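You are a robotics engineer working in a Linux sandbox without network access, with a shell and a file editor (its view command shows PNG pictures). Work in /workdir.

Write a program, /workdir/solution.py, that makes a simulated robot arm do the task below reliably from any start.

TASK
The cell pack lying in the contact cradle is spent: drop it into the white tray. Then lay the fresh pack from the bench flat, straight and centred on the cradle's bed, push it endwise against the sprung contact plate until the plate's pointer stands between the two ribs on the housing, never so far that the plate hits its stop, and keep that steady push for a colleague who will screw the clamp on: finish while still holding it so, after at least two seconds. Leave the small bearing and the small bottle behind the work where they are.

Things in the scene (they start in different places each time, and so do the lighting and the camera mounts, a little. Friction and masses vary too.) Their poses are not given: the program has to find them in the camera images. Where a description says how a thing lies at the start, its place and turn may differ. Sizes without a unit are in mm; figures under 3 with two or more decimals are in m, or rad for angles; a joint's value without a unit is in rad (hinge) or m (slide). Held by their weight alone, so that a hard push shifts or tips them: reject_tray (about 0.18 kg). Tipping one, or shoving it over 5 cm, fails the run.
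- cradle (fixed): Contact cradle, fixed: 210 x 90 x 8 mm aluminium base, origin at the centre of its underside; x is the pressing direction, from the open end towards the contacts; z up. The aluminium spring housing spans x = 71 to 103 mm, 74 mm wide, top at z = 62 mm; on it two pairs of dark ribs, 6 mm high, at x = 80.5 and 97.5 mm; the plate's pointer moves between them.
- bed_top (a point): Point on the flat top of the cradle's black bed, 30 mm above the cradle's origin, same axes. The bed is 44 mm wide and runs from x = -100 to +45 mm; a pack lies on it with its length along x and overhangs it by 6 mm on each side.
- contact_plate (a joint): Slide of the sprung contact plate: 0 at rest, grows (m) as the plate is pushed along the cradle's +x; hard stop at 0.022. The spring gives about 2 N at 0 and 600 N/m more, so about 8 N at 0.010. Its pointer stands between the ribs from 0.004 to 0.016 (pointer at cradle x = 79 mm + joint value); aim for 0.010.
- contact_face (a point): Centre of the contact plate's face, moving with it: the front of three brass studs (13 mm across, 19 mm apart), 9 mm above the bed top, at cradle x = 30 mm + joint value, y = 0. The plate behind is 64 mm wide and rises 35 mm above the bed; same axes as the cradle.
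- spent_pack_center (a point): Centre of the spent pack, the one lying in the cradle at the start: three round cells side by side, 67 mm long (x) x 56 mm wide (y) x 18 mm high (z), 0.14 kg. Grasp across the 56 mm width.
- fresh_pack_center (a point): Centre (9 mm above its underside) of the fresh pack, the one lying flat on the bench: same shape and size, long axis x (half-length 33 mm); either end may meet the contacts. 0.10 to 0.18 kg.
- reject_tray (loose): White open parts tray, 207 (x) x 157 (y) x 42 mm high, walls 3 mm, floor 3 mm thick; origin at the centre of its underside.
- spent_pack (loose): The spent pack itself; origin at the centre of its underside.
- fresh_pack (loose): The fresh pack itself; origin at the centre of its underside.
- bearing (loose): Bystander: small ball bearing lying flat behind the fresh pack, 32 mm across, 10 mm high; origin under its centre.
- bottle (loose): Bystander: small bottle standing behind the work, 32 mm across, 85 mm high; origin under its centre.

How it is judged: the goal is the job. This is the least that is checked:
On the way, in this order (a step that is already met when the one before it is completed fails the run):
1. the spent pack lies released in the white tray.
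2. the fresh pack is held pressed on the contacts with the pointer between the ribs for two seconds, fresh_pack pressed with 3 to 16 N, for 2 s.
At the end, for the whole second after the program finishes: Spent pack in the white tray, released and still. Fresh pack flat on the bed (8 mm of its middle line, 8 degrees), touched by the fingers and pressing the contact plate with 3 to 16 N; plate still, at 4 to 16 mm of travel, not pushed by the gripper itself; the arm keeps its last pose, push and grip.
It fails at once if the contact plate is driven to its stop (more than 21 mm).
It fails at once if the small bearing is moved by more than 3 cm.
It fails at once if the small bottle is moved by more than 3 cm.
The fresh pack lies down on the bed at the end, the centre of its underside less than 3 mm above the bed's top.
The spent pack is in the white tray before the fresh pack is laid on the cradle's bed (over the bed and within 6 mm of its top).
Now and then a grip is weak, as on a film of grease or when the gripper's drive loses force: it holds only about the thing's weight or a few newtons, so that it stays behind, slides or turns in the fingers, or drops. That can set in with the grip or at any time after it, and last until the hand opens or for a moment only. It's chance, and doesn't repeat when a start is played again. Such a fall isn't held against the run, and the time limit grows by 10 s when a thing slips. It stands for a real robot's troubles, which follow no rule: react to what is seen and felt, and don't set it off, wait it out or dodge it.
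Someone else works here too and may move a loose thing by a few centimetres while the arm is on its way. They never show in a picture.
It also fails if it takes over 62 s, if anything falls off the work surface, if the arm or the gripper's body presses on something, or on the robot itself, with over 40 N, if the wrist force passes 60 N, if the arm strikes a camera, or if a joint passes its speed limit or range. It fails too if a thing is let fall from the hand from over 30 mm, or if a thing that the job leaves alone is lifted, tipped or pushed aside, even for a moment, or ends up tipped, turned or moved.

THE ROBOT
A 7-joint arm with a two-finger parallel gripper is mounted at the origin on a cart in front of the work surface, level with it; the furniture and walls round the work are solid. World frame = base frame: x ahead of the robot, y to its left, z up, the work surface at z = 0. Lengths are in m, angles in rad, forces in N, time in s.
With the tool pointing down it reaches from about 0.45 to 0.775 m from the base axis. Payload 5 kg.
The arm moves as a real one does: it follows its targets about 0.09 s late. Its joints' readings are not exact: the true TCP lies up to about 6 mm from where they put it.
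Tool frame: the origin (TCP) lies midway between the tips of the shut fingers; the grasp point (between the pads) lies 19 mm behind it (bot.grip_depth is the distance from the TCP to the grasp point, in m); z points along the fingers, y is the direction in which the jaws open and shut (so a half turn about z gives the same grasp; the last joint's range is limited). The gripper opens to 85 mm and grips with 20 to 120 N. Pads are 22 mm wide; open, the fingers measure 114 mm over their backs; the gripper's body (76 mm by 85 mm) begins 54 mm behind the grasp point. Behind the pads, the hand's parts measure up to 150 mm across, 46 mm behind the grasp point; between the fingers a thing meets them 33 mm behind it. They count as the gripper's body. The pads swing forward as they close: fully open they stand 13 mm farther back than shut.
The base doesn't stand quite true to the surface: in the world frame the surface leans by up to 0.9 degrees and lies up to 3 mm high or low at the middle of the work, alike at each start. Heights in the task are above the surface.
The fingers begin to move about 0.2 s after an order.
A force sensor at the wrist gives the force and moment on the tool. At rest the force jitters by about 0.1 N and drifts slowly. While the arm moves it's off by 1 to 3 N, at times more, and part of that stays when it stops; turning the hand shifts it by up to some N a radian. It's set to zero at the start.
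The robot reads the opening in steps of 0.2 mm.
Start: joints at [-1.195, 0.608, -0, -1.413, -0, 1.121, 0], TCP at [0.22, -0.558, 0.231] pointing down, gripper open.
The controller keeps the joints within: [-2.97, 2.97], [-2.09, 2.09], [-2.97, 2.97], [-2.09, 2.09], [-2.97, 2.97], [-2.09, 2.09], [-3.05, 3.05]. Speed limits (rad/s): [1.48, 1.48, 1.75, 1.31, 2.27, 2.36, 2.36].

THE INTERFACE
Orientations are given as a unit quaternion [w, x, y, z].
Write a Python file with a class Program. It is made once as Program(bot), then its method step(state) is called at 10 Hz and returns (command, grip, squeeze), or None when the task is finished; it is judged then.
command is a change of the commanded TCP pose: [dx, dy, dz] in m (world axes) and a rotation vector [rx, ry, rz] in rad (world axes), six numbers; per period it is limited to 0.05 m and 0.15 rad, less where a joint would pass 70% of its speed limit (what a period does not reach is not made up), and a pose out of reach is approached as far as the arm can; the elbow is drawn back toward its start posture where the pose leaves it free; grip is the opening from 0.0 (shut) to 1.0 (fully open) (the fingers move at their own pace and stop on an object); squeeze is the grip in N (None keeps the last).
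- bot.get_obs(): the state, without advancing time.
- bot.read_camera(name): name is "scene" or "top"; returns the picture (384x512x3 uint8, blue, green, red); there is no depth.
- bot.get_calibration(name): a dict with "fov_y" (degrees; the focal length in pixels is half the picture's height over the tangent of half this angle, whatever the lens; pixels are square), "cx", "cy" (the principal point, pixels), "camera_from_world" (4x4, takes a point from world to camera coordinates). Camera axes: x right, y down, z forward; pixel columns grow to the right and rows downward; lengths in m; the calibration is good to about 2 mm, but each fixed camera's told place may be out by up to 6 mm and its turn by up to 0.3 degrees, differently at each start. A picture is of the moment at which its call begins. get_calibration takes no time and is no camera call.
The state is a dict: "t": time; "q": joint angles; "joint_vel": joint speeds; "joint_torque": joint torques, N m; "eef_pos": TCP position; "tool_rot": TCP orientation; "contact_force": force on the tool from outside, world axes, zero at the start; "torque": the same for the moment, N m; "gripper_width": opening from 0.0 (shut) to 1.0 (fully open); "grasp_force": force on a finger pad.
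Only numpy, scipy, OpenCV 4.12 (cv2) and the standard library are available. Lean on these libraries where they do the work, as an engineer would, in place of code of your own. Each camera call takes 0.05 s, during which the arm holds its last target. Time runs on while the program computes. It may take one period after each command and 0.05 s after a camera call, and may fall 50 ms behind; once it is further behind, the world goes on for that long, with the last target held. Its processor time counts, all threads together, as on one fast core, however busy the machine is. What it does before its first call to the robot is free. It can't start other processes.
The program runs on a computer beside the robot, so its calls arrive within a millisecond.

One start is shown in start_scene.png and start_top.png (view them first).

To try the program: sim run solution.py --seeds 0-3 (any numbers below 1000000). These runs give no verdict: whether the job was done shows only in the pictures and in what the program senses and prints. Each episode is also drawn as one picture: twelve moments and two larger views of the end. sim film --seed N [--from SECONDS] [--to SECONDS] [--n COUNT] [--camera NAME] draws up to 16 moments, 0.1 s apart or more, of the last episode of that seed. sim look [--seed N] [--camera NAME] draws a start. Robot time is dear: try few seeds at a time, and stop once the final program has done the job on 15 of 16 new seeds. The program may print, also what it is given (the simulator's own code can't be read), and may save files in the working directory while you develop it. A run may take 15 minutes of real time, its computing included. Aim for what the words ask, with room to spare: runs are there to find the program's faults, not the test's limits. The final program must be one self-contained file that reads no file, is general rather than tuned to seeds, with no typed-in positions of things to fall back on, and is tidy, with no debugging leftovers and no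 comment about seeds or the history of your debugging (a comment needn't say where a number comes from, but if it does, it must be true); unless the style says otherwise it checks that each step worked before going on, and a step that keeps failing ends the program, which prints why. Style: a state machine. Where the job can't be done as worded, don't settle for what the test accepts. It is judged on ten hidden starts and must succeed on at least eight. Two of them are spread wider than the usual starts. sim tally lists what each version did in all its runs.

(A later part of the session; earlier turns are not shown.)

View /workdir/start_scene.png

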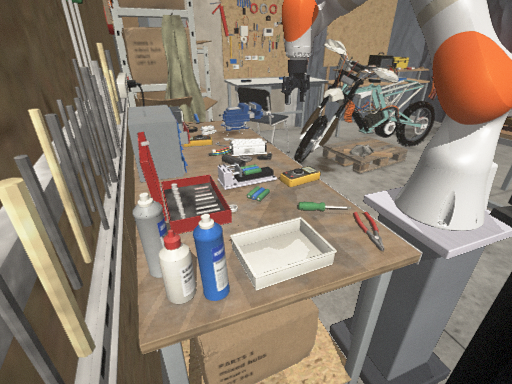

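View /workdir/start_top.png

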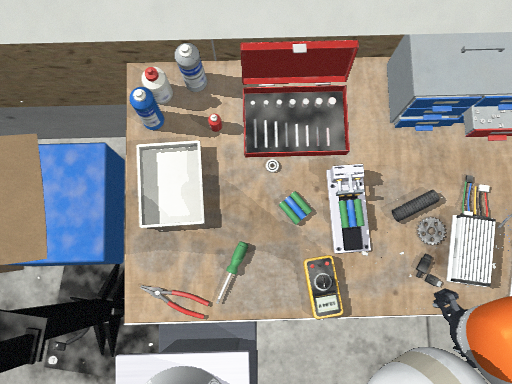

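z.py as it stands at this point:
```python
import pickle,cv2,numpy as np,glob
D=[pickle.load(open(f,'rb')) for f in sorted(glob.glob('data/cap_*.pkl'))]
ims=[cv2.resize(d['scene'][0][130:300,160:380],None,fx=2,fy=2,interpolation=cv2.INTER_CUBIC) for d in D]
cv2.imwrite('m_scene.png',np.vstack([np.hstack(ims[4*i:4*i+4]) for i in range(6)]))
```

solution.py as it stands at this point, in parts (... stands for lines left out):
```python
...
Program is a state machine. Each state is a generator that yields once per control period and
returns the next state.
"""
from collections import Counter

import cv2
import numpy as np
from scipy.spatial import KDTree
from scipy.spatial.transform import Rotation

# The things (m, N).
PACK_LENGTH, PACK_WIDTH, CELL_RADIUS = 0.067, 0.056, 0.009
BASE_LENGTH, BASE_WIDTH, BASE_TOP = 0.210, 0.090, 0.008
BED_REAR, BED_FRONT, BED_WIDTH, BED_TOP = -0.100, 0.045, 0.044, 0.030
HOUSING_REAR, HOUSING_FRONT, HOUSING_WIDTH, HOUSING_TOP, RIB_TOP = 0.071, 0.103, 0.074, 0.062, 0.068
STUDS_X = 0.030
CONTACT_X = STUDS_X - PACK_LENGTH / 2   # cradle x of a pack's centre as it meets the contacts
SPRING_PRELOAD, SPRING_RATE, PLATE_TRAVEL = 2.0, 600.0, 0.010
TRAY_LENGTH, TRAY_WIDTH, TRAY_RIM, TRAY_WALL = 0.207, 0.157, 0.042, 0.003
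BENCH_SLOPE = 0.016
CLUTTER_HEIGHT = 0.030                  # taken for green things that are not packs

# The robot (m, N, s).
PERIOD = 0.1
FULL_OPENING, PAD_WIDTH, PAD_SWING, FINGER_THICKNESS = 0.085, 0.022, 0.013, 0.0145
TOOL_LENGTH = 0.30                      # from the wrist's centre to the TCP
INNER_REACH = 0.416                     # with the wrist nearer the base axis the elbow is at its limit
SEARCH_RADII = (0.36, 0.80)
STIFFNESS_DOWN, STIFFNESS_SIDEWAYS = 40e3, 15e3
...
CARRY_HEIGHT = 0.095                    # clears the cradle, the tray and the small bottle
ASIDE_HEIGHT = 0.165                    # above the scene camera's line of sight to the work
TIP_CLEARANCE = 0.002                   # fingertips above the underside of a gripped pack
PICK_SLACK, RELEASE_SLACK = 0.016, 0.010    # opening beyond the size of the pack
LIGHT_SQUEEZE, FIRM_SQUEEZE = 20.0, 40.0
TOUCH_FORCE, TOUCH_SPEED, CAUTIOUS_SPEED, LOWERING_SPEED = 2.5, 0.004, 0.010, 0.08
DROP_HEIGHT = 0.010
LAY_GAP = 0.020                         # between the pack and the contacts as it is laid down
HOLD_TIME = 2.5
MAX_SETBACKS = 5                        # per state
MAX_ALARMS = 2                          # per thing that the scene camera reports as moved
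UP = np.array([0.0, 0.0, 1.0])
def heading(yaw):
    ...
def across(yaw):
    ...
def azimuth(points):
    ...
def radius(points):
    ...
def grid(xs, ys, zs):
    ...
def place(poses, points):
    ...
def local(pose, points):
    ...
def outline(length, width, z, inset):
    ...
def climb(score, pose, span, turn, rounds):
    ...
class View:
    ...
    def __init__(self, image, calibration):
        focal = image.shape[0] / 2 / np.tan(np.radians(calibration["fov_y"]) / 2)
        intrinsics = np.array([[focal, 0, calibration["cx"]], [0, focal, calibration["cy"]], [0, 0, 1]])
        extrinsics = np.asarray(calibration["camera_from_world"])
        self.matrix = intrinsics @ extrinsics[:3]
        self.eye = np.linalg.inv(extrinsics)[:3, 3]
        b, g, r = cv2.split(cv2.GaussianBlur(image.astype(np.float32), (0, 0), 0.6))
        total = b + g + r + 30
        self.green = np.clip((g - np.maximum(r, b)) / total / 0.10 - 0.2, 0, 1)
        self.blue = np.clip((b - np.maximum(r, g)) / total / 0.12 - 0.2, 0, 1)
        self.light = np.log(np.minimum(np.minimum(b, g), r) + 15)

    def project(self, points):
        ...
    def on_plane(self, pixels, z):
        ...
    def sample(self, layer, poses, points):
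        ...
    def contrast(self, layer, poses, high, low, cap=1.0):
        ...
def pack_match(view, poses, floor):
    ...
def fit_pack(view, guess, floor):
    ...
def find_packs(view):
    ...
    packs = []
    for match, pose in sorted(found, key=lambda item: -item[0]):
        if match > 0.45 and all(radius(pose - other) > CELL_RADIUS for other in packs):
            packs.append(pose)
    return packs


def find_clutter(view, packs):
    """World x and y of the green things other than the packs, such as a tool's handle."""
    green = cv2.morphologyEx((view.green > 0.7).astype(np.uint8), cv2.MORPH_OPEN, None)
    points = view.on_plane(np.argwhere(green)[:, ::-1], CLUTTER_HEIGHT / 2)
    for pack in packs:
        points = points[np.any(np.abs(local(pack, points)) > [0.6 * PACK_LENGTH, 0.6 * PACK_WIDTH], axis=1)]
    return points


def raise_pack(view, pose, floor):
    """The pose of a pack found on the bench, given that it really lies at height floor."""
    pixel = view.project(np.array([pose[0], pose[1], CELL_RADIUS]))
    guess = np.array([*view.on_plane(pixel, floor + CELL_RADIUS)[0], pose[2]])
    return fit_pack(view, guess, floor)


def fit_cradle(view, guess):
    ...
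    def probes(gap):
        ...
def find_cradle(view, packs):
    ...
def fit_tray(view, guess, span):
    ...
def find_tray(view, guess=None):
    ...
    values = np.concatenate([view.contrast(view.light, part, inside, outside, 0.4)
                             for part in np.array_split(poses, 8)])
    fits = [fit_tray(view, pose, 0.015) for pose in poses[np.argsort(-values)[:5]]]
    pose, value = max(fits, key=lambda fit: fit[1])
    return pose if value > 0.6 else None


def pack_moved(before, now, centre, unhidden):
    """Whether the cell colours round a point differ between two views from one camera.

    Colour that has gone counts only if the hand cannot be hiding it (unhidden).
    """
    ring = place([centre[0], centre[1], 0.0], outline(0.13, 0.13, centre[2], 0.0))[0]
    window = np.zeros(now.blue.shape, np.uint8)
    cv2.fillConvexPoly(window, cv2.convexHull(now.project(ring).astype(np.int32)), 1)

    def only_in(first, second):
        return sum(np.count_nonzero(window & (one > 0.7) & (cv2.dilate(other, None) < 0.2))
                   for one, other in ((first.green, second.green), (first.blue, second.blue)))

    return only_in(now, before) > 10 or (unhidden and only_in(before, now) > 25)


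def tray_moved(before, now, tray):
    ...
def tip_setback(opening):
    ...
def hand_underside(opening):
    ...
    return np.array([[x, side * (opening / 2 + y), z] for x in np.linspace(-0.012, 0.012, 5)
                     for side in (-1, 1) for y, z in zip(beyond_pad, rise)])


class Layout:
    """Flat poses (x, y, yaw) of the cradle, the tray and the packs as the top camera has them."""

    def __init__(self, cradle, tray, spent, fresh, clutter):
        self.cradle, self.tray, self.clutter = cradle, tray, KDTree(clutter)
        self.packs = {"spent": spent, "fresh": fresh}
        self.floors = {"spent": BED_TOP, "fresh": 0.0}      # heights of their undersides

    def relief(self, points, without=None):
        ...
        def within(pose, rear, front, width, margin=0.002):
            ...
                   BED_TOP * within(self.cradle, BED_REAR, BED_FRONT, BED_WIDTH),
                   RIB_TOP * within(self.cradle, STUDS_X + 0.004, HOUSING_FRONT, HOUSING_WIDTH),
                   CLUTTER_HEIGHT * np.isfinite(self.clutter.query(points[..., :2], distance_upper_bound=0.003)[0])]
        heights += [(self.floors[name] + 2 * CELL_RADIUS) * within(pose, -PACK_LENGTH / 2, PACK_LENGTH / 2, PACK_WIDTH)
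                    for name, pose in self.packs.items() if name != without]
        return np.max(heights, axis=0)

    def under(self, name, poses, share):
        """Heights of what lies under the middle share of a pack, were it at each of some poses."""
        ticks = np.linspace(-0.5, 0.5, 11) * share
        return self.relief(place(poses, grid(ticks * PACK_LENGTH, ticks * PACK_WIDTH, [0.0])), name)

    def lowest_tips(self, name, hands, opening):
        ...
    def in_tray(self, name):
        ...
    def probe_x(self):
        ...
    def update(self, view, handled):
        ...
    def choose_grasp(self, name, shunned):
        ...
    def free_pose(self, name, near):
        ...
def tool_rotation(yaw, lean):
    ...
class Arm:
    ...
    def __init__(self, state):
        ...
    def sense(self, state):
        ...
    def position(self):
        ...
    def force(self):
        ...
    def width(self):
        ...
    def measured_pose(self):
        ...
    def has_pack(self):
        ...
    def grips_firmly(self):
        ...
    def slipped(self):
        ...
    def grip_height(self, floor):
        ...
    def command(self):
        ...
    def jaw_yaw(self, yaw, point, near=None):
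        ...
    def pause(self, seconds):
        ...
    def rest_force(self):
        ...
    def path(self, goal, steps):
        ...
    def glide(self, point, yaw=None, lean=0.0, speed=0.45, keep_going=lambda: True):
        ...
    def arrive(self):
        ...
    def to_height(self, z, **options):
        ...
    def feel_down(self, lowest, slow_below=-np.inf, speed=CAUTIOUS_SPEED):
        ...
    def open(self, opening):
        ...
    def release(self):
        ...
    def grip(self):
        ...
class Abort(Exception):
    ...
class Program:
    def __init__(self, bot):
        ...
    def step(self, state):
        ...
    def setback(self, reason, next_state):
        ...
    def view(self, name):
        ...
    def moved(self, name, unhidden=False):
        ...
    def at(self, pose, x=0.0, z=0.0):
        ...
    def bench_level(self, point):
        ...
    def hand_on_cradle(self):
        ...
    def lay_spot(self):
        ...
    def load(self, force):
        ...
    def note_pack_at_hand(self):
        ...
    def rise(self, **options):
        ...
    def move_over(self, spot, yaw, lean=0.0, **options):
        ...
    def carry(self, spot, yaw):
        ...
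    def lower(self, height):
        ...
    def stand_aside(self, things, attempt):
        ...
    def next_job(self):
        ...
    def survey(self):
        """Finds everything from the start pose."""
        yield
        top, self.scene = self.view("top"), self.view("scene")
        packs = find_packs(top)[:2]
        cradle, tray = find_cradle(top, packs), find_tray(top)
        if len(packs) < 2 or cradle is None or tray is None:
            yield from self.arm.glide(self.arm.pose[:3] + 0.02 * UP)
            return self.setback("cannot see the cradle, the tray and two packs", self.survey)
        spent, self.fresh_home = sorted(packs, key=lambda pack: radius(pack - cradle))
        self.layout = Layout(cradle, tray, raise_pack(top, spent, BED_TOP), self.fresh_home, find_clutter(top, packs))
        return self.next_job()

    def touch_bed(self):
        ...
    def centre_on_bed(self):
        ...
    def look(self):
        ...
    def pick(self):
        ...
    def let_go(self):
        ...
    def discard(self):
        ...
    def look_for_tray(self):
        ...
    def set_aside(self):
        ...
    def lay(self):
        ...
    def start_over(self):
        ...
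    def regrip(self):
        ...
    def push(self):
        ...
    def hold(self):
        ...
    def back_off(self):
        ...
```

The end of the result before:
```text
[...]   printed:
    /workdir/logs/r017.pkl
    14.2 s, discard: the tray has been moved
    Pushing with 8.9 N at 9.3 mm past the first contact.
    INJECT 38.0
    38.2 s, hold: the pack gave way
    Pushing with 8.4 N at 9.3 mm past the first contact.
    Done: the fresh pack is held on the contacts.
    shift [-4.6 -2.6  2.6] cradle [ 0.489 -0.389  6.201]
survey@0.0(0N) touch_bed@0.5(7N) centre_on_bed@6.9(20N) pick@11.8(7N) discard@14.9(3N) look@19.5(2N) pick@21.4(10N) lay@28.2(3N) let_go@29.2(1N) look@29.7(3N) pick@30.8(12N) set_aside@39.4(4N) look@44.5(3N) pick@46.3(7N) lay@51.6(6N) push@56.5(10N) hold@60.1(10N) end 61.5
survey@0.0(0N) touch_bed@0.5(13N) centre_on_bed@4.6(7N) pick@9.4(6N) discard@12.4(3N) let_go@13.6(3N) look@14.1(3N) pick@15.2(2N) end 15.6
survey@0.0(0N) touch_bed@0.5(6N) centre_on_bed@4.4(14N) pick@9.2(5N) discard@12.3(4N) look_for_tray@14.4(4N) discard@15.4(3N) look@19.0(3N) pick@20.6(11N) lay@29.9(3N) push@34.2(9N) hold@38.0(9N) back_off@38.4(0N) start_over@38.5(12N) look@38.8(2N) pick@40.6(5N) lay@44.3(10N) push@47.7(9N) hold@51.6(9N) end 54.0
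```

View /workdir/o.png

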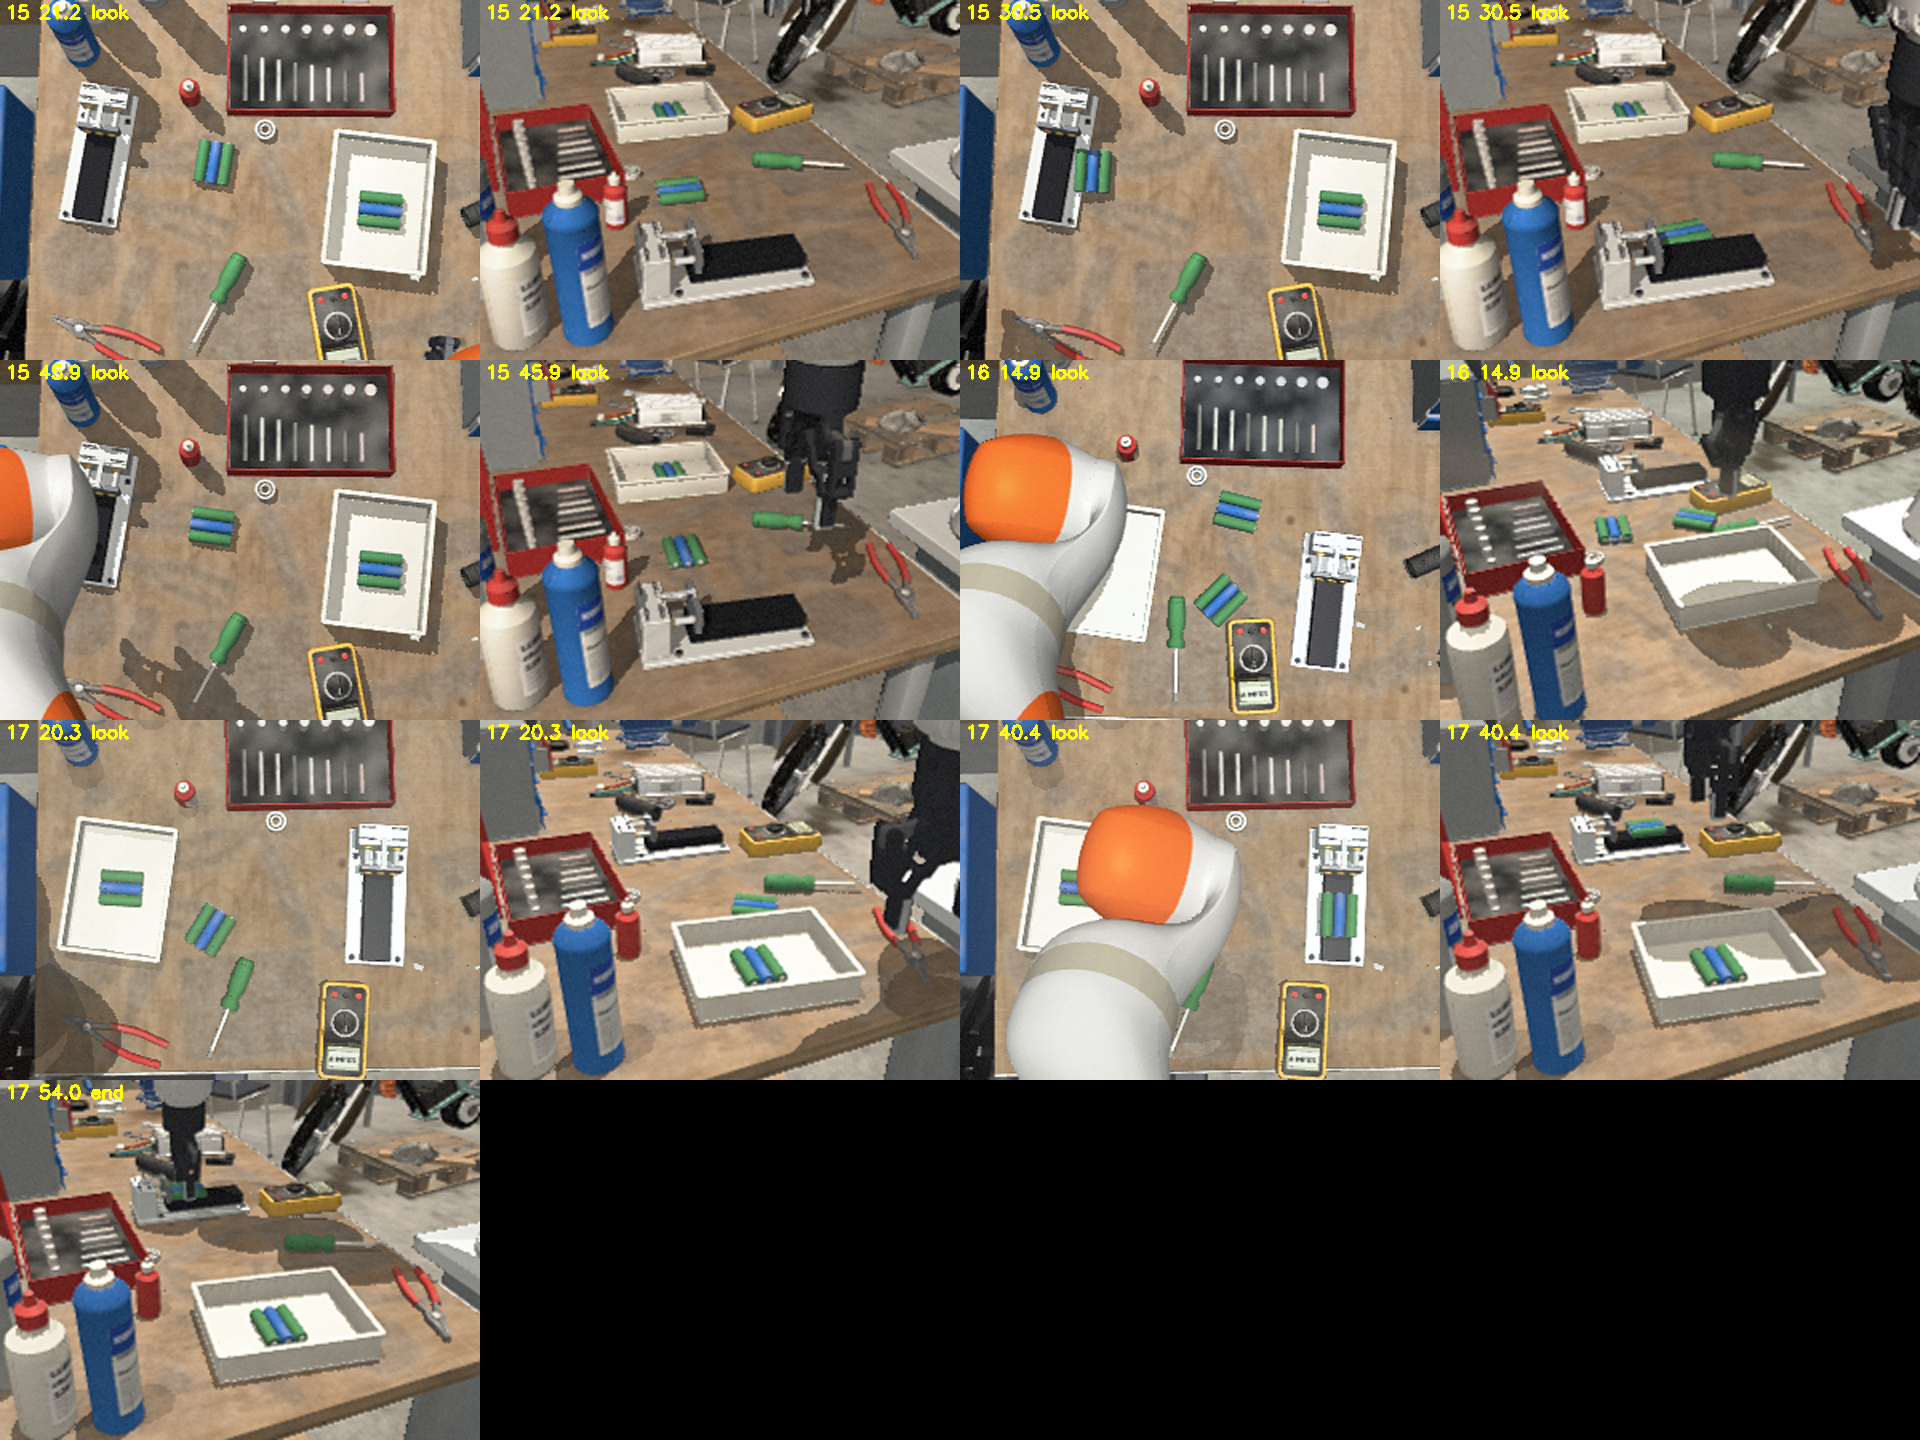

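```bash
cd /workdir; python3 - <<'E'
s=open('solution.py').read()
def rep(a,b):
    global s
    assert s.count(a)==1,a
    s=s.replace(a,b)
def cut(a,b,new):
    global s
    i=s.index(a); j=s.index(b,i) if b else len(s)
    s=s[:i]+new+s[j:]
rep("from scipy.spatial import KDTree\n","")
rep("CLUTTER_HEIGHT = 0.030                  # taken for green things that are not packs\n","TOOL_HEIGHT, BEARING_HEIGHT = 0.035, 0.010      # taken for coloured and for shiny clutter\n")
cut("def find_clutter","def raise_pack","")
rep('''        self.light = np.log''','''        self.warm = (r - b) / total
        self.light = np.log''')
rep('''def pack_moved(''','''def find_blocks(view):
    """Boxes (pose, length, width, height) round the things that stand out from the wooden bench."""
    wood = cv2.medianBlur((40 * view.light).astype(np.uint8), 31) / 40
    coloured = (view.green > 0.7) | (view.warm > 0.27)
    shiny = (view.light > wood + 0.35) & (view.warm < 0.06)
    blocks = []
    for mask, height in ((coloured, TOOL_HEIGHT), (shiny, BEARING_HEIGHT)):
        for contour in cv2.findContours(mask.astype(np.uint8), cv2.RETR_EXTERNAL, cv2.CHAIN_APPROX_SIMPLE)[0]:
            centre, size, angle = cv2.minAreaRect(view.on_plane(contour, 0.7 * height).astype(np.float32))
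            if 0.015 < min(size) < 0.1 and SEARCH_RADII[0] - 0.1 < np.hypot(*centre) < SEARCH_RADII[1]:
                blocks.append((np.array([*centre, np.radians(angle)]), *size, height))
    return blocks


def pack_moved(''')
cut("    def __init__(self, cradle, tray, spent","    def under(",'''    def __init__(self, cradle, tray, spent, fresh, blocks):
        self.cradle, self.tray = cradle, tray
        self.packs = {"spent": spent, "fresh": fresh}
        self.floors = {"spent": BED_TOP, "fresh": 0.0}      # heights of their undersides
        self.clutter = []                                   # the blocks that are no part of those
        self.clutter = [block for block in blocks
                        if not self.relief(place(block[0], outline(*block[1:3], 0.0, 0.3 * min(block[1:3])))).any()]

    def relief(self, points, without=None):
        """Height of the known things at world points, leaving out one pack."""
        def within(pose, length, width, middle=0.0):
            x, y = np.moveaxis(local(pose, points), -1, 0)
            return (np.abs(x - middle) < length / 2 + 0.002) & (np.abs(y) < width / 2 + 0.002)

        def on_cradle(rear, front, width):
            return within(self.cradle, front - rear, width, (front + rear) / 2)

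        hollow = within(self.tray, TRAY_LENGTH - 0.014, TRAY_WIDTH - 0.014)
        heights = [np.where(hollow, TRAY_WALL, TRAY_RIM) * within(self.tray, TRAY_LENGTH, TRAY_WIDTH),
                   BASE_TOP * within(self.cradle, BASE_LENGTH, BASE_WIDTH),
                   BED_TOP * on_cradle(BED_REAR, BED_FRONT, BED_WIDTH),
                   RIB_TOP * on_cradle(STUDS_X + 0.004, HOUSING_FRONT, HOUSING_WIDTH)]
        heights += [(self.floors[name] + 2 * CELL_RADIUS) * within(pose, PACK_LENGTH, PACK_WIDTH)
                    for name, pose in self.packs.items() if name != without]
        heights += [height * within(pose, length, width) for pose, length, width, height in self.clutter]
        return np.max(heights, axis=0)

''')
rep("find_clutter(top, packs))","find_blocks(top))")
open('solution.py','w').write(s)
E
cat > t4.py <<'E'
import pickle,glob,time
from solution import *
cv2.setNumThreads(1)
cnt=Counter(); ims=[];T=[];gaps=[]
for f in sorted(glob.glob('data/cap_*.pkl')):
    d=pickle.load(open(f,'rb'))
    v=View(d['top'][0],d['top_cal']); pk=find_packs(v); cr=find_cradle(v,pk); tr=find_tray(v);t=time.process_time()
    sp,fp=sorted(pk,key=lambda p:radius(p-cr)); L=Layout(cr,tr,raise_pack(v,sp,.03),fp,find_blocks(v));t1=time.process_time()
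    o=[L.probe_x() and round(float(L.probe_x()),3)]
    for n in('spent','fresh'):
        h,s=L.choose_grasp(n,None); o+=[tuple((local(L.packs[n],h)*1e3).round().astype(int).tolist()),s,float(L.under(n,L.packs[n],.85).max()),float(L.lowest_tips(n,h,s+PICK_SLACK)[0].round(3))]
    t2=time.process_time();L.free_pose('fresh',fp);T.append([t1-t,t2-t1,time.process_time()-t2,len(L.clutter)])
    cnt[str(o)]+=1
    im=cv2.resize(d['top'][0][100:310,110:410],None,fx=1.5,fy=1.5,interpolation=cv2.INTER_CUBIC)
    for pose,l,w,z in L.clutter:
        p=v.project(place(pose,[[-l/2,-w/2,z],[l/2,-w/2,z],[l/2,w/2,z],[-l/2,w/2,z]])[0])
        cv2.polylines(im,[((p-[110,100])*1.5).astype(np.int32)],True,(255,0,255) if z>.02 else (255,255,0),1)
    odd=o[5:]!=[(0,0),.056,0,0]
    if odd: cv2.putText(im,str(o[5:]),(5,20),0,.6,(0,255,255),2)
    ims.append((not odd,len(ims)%7,im))
for k,v in cnt.items(): print(v,k)
print(np.max(T,0))
ims=[i[2] for i in sorted(ims,key=lambda i:i[:2])][:20]
cv2.imwrite('o.png',np.vstack([np.hstack(ims[i:i+4]) for i in range(0,20,4)]))
E
OMP_NUM_THREADS=1 python3 t4.py
```

View /workdir/o.png

```text
51 [-0.078, (0, 0), 0.056, 0.03, 0.008, (0, 0), 0.056, 0.0, 0.0]
10 [-0.09, (0, 0), 0.056, 0.03, 0.008, (0, 0), 0.056, 0.0, 0.0]
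25 [-0.084, (0, 0), 0.056, 0.03, 0.008, (0, 0), 0.056, 0.0, 0.0]
1 [-0.078, (0, 0), 0.056, 0.03, 0.008, (0, 0), 0.067, 0.0, 0.0]
1 [-0.09, (0, 0), 0.056, 0.03, 0.008, (0, 5), 0.056, 0.0, 0.0]
[4.0032742e-02 1.3444154e-02 2.0921373e-02 1.9000000e+01]
```

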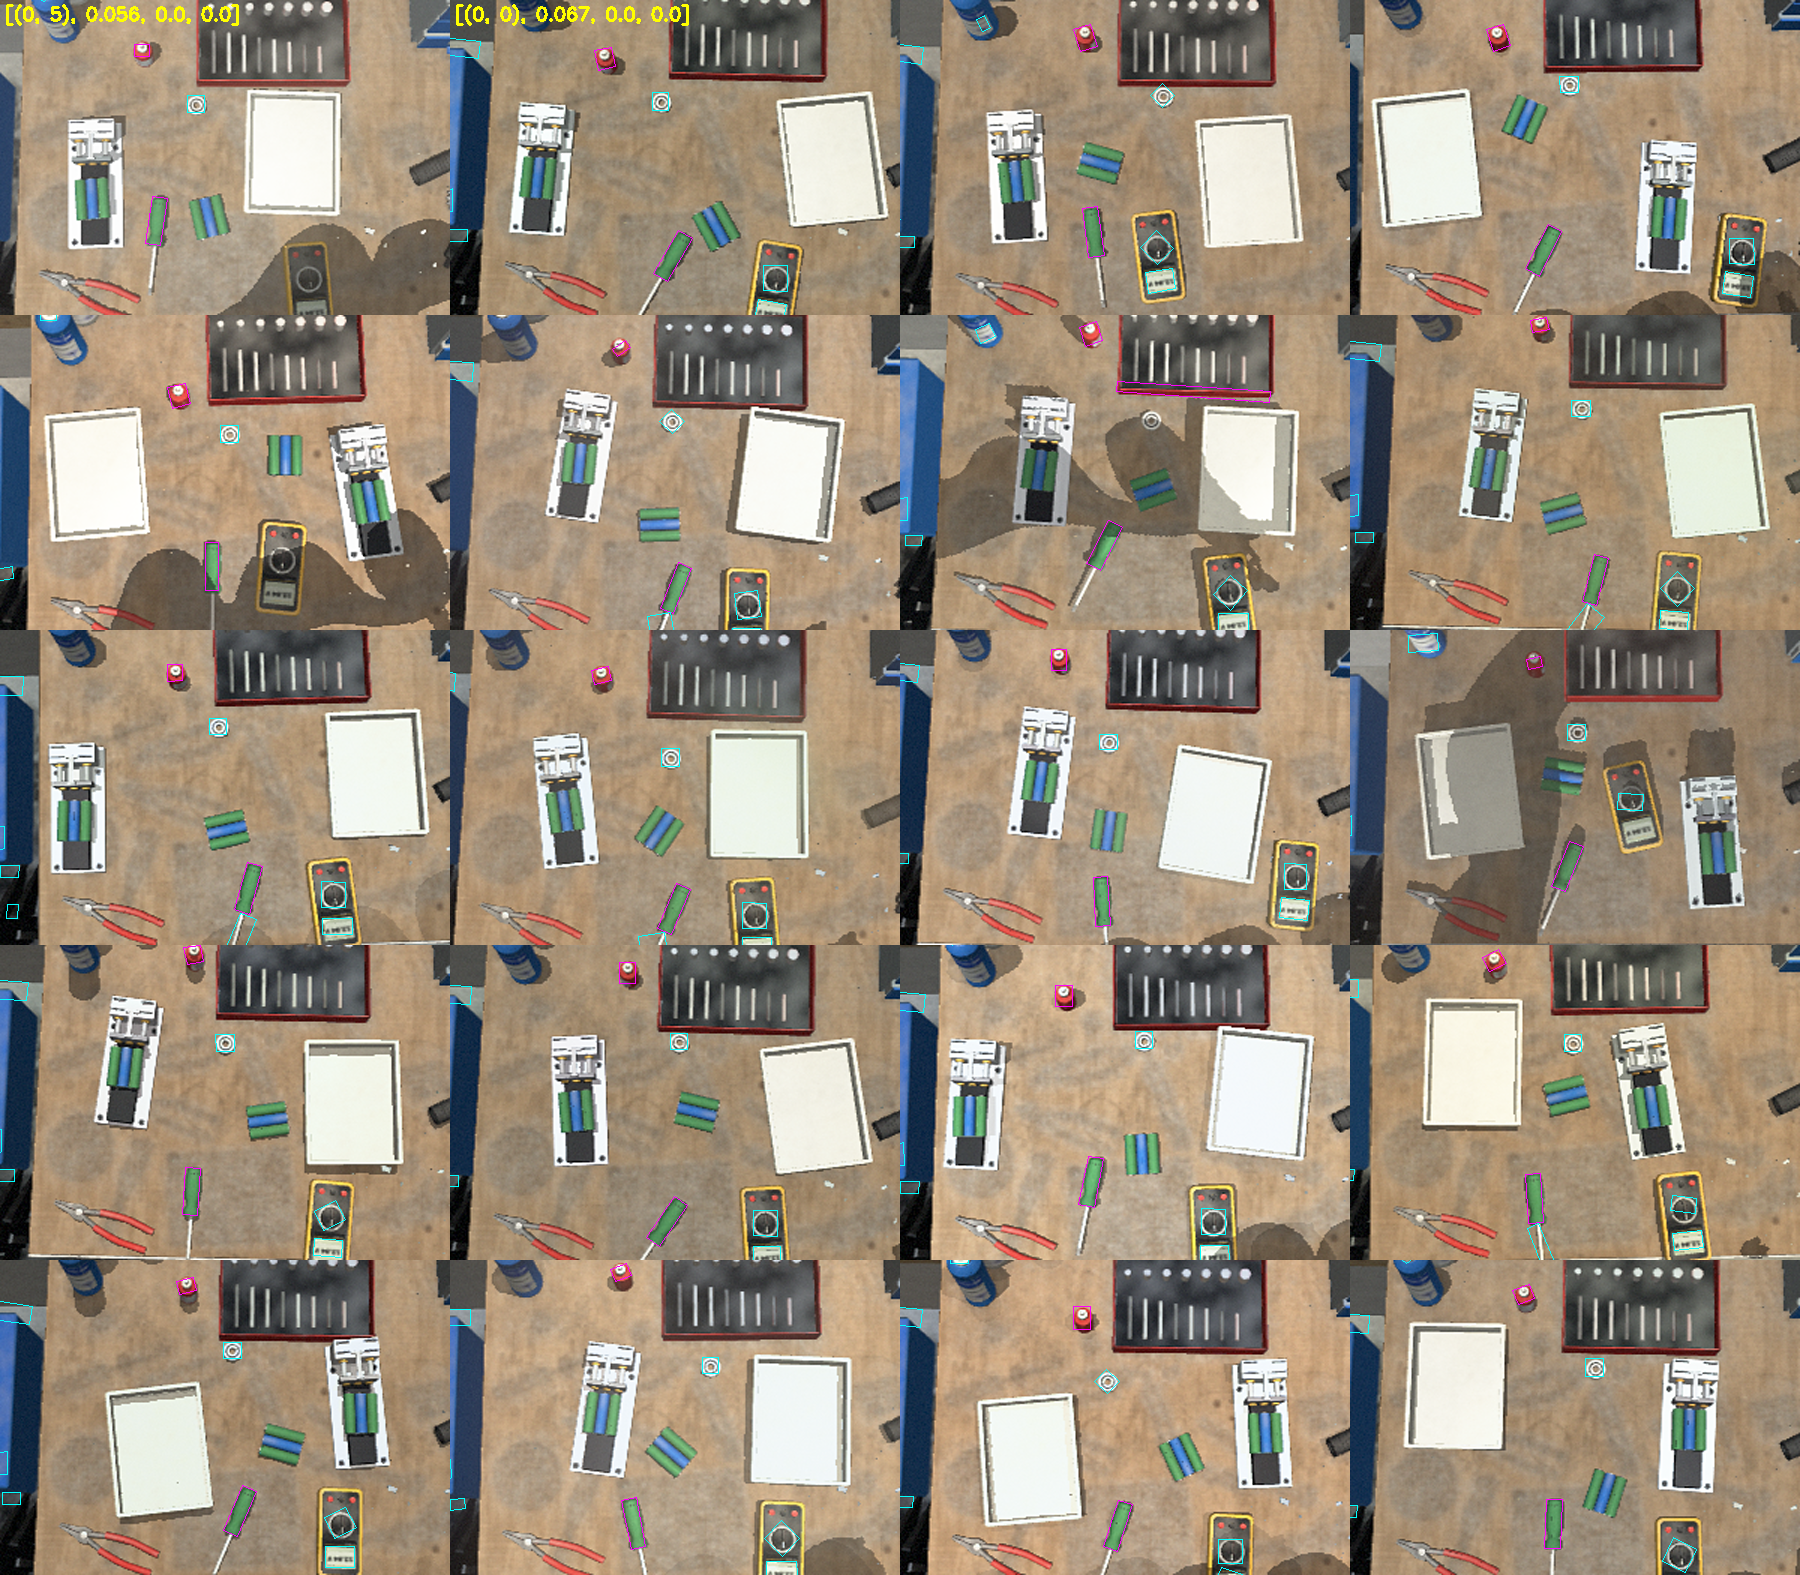

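```bash
cd /workdir; python3 - <<'E'
s=open('solution.py').read()
def rep(a,b):
    global s
    assert s.count(a)==1,a
    s=s.replace(a,b)
rep("        self.warm = (r - b) / total\n","        self.yellow, self.red = (g - b) / total, (r - g) / total\n")
rep("(view.warm > 0.27)","(view.yellow > 0.125) | (view.red > 0.2)")
rep("(view.warm < 0.06)","(view.yellow + view.red < 0.06)")
open('solution.py','w').write(s)
import pickle,glob
from solution import *
o=[]
for f in sorted(glob.glob('data/cap_*.pkl')):
    d=pickle.load(open(f,'rb')); v=View(d['top'][0],d['top_cal'])
    y=v.yellow[170:320,150:400]; o.append([np.percentile(y[(v.green[170:320,150:400]<.05)],[50,95,99.5]).tolist()+[np.percentile(v.red[170:270,150:400],99)]])
o=np.array(o)[:,0];print(o.min(0).round(3),o.max(0).round(3))
E
sed -i 's/    odd=o/    big=[b for b in L.clutter if b[3]>.02 and 0.055<min(b[1:3])<0.09 and 0.12<max(b[1:3])<.17]\n    odd=len(big)!=1 or o/' t4.py; OMP_NUM_THREADS=1 python3 t4.py
```

View /workdir/o.png

```text
[0.04  0.062 0.132 0.05 ] [0.066 0.086 0.189 0.084]
51 [-0.078, (0, 0), 0.056, 0.03, 0.008, (0, 0), 0.056, 0.0, 0.0]
10 [-0.09, (0, 0), 0.056, 0.03, 0.008, (0, 0), 0.056, 0.0, 0.0]
25 [-0.084, (0, 0), 0.056, 0.03, 0.008, (0, 0), 0.056, 0.0, 0.0]
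1 [-0.078, (0, 0), 0.056, 0.03, 0.008, (0, 0), 0.067, 0.0, 0.0]
1 [-0.09, (0, 0), 0.056, 0.03, 0.008, (0, 5), 0.056, 0.0, 0.0]
[3.9421144e-02 1.3873430e-02 2.1369770e-02 2.0000000e+01]
```

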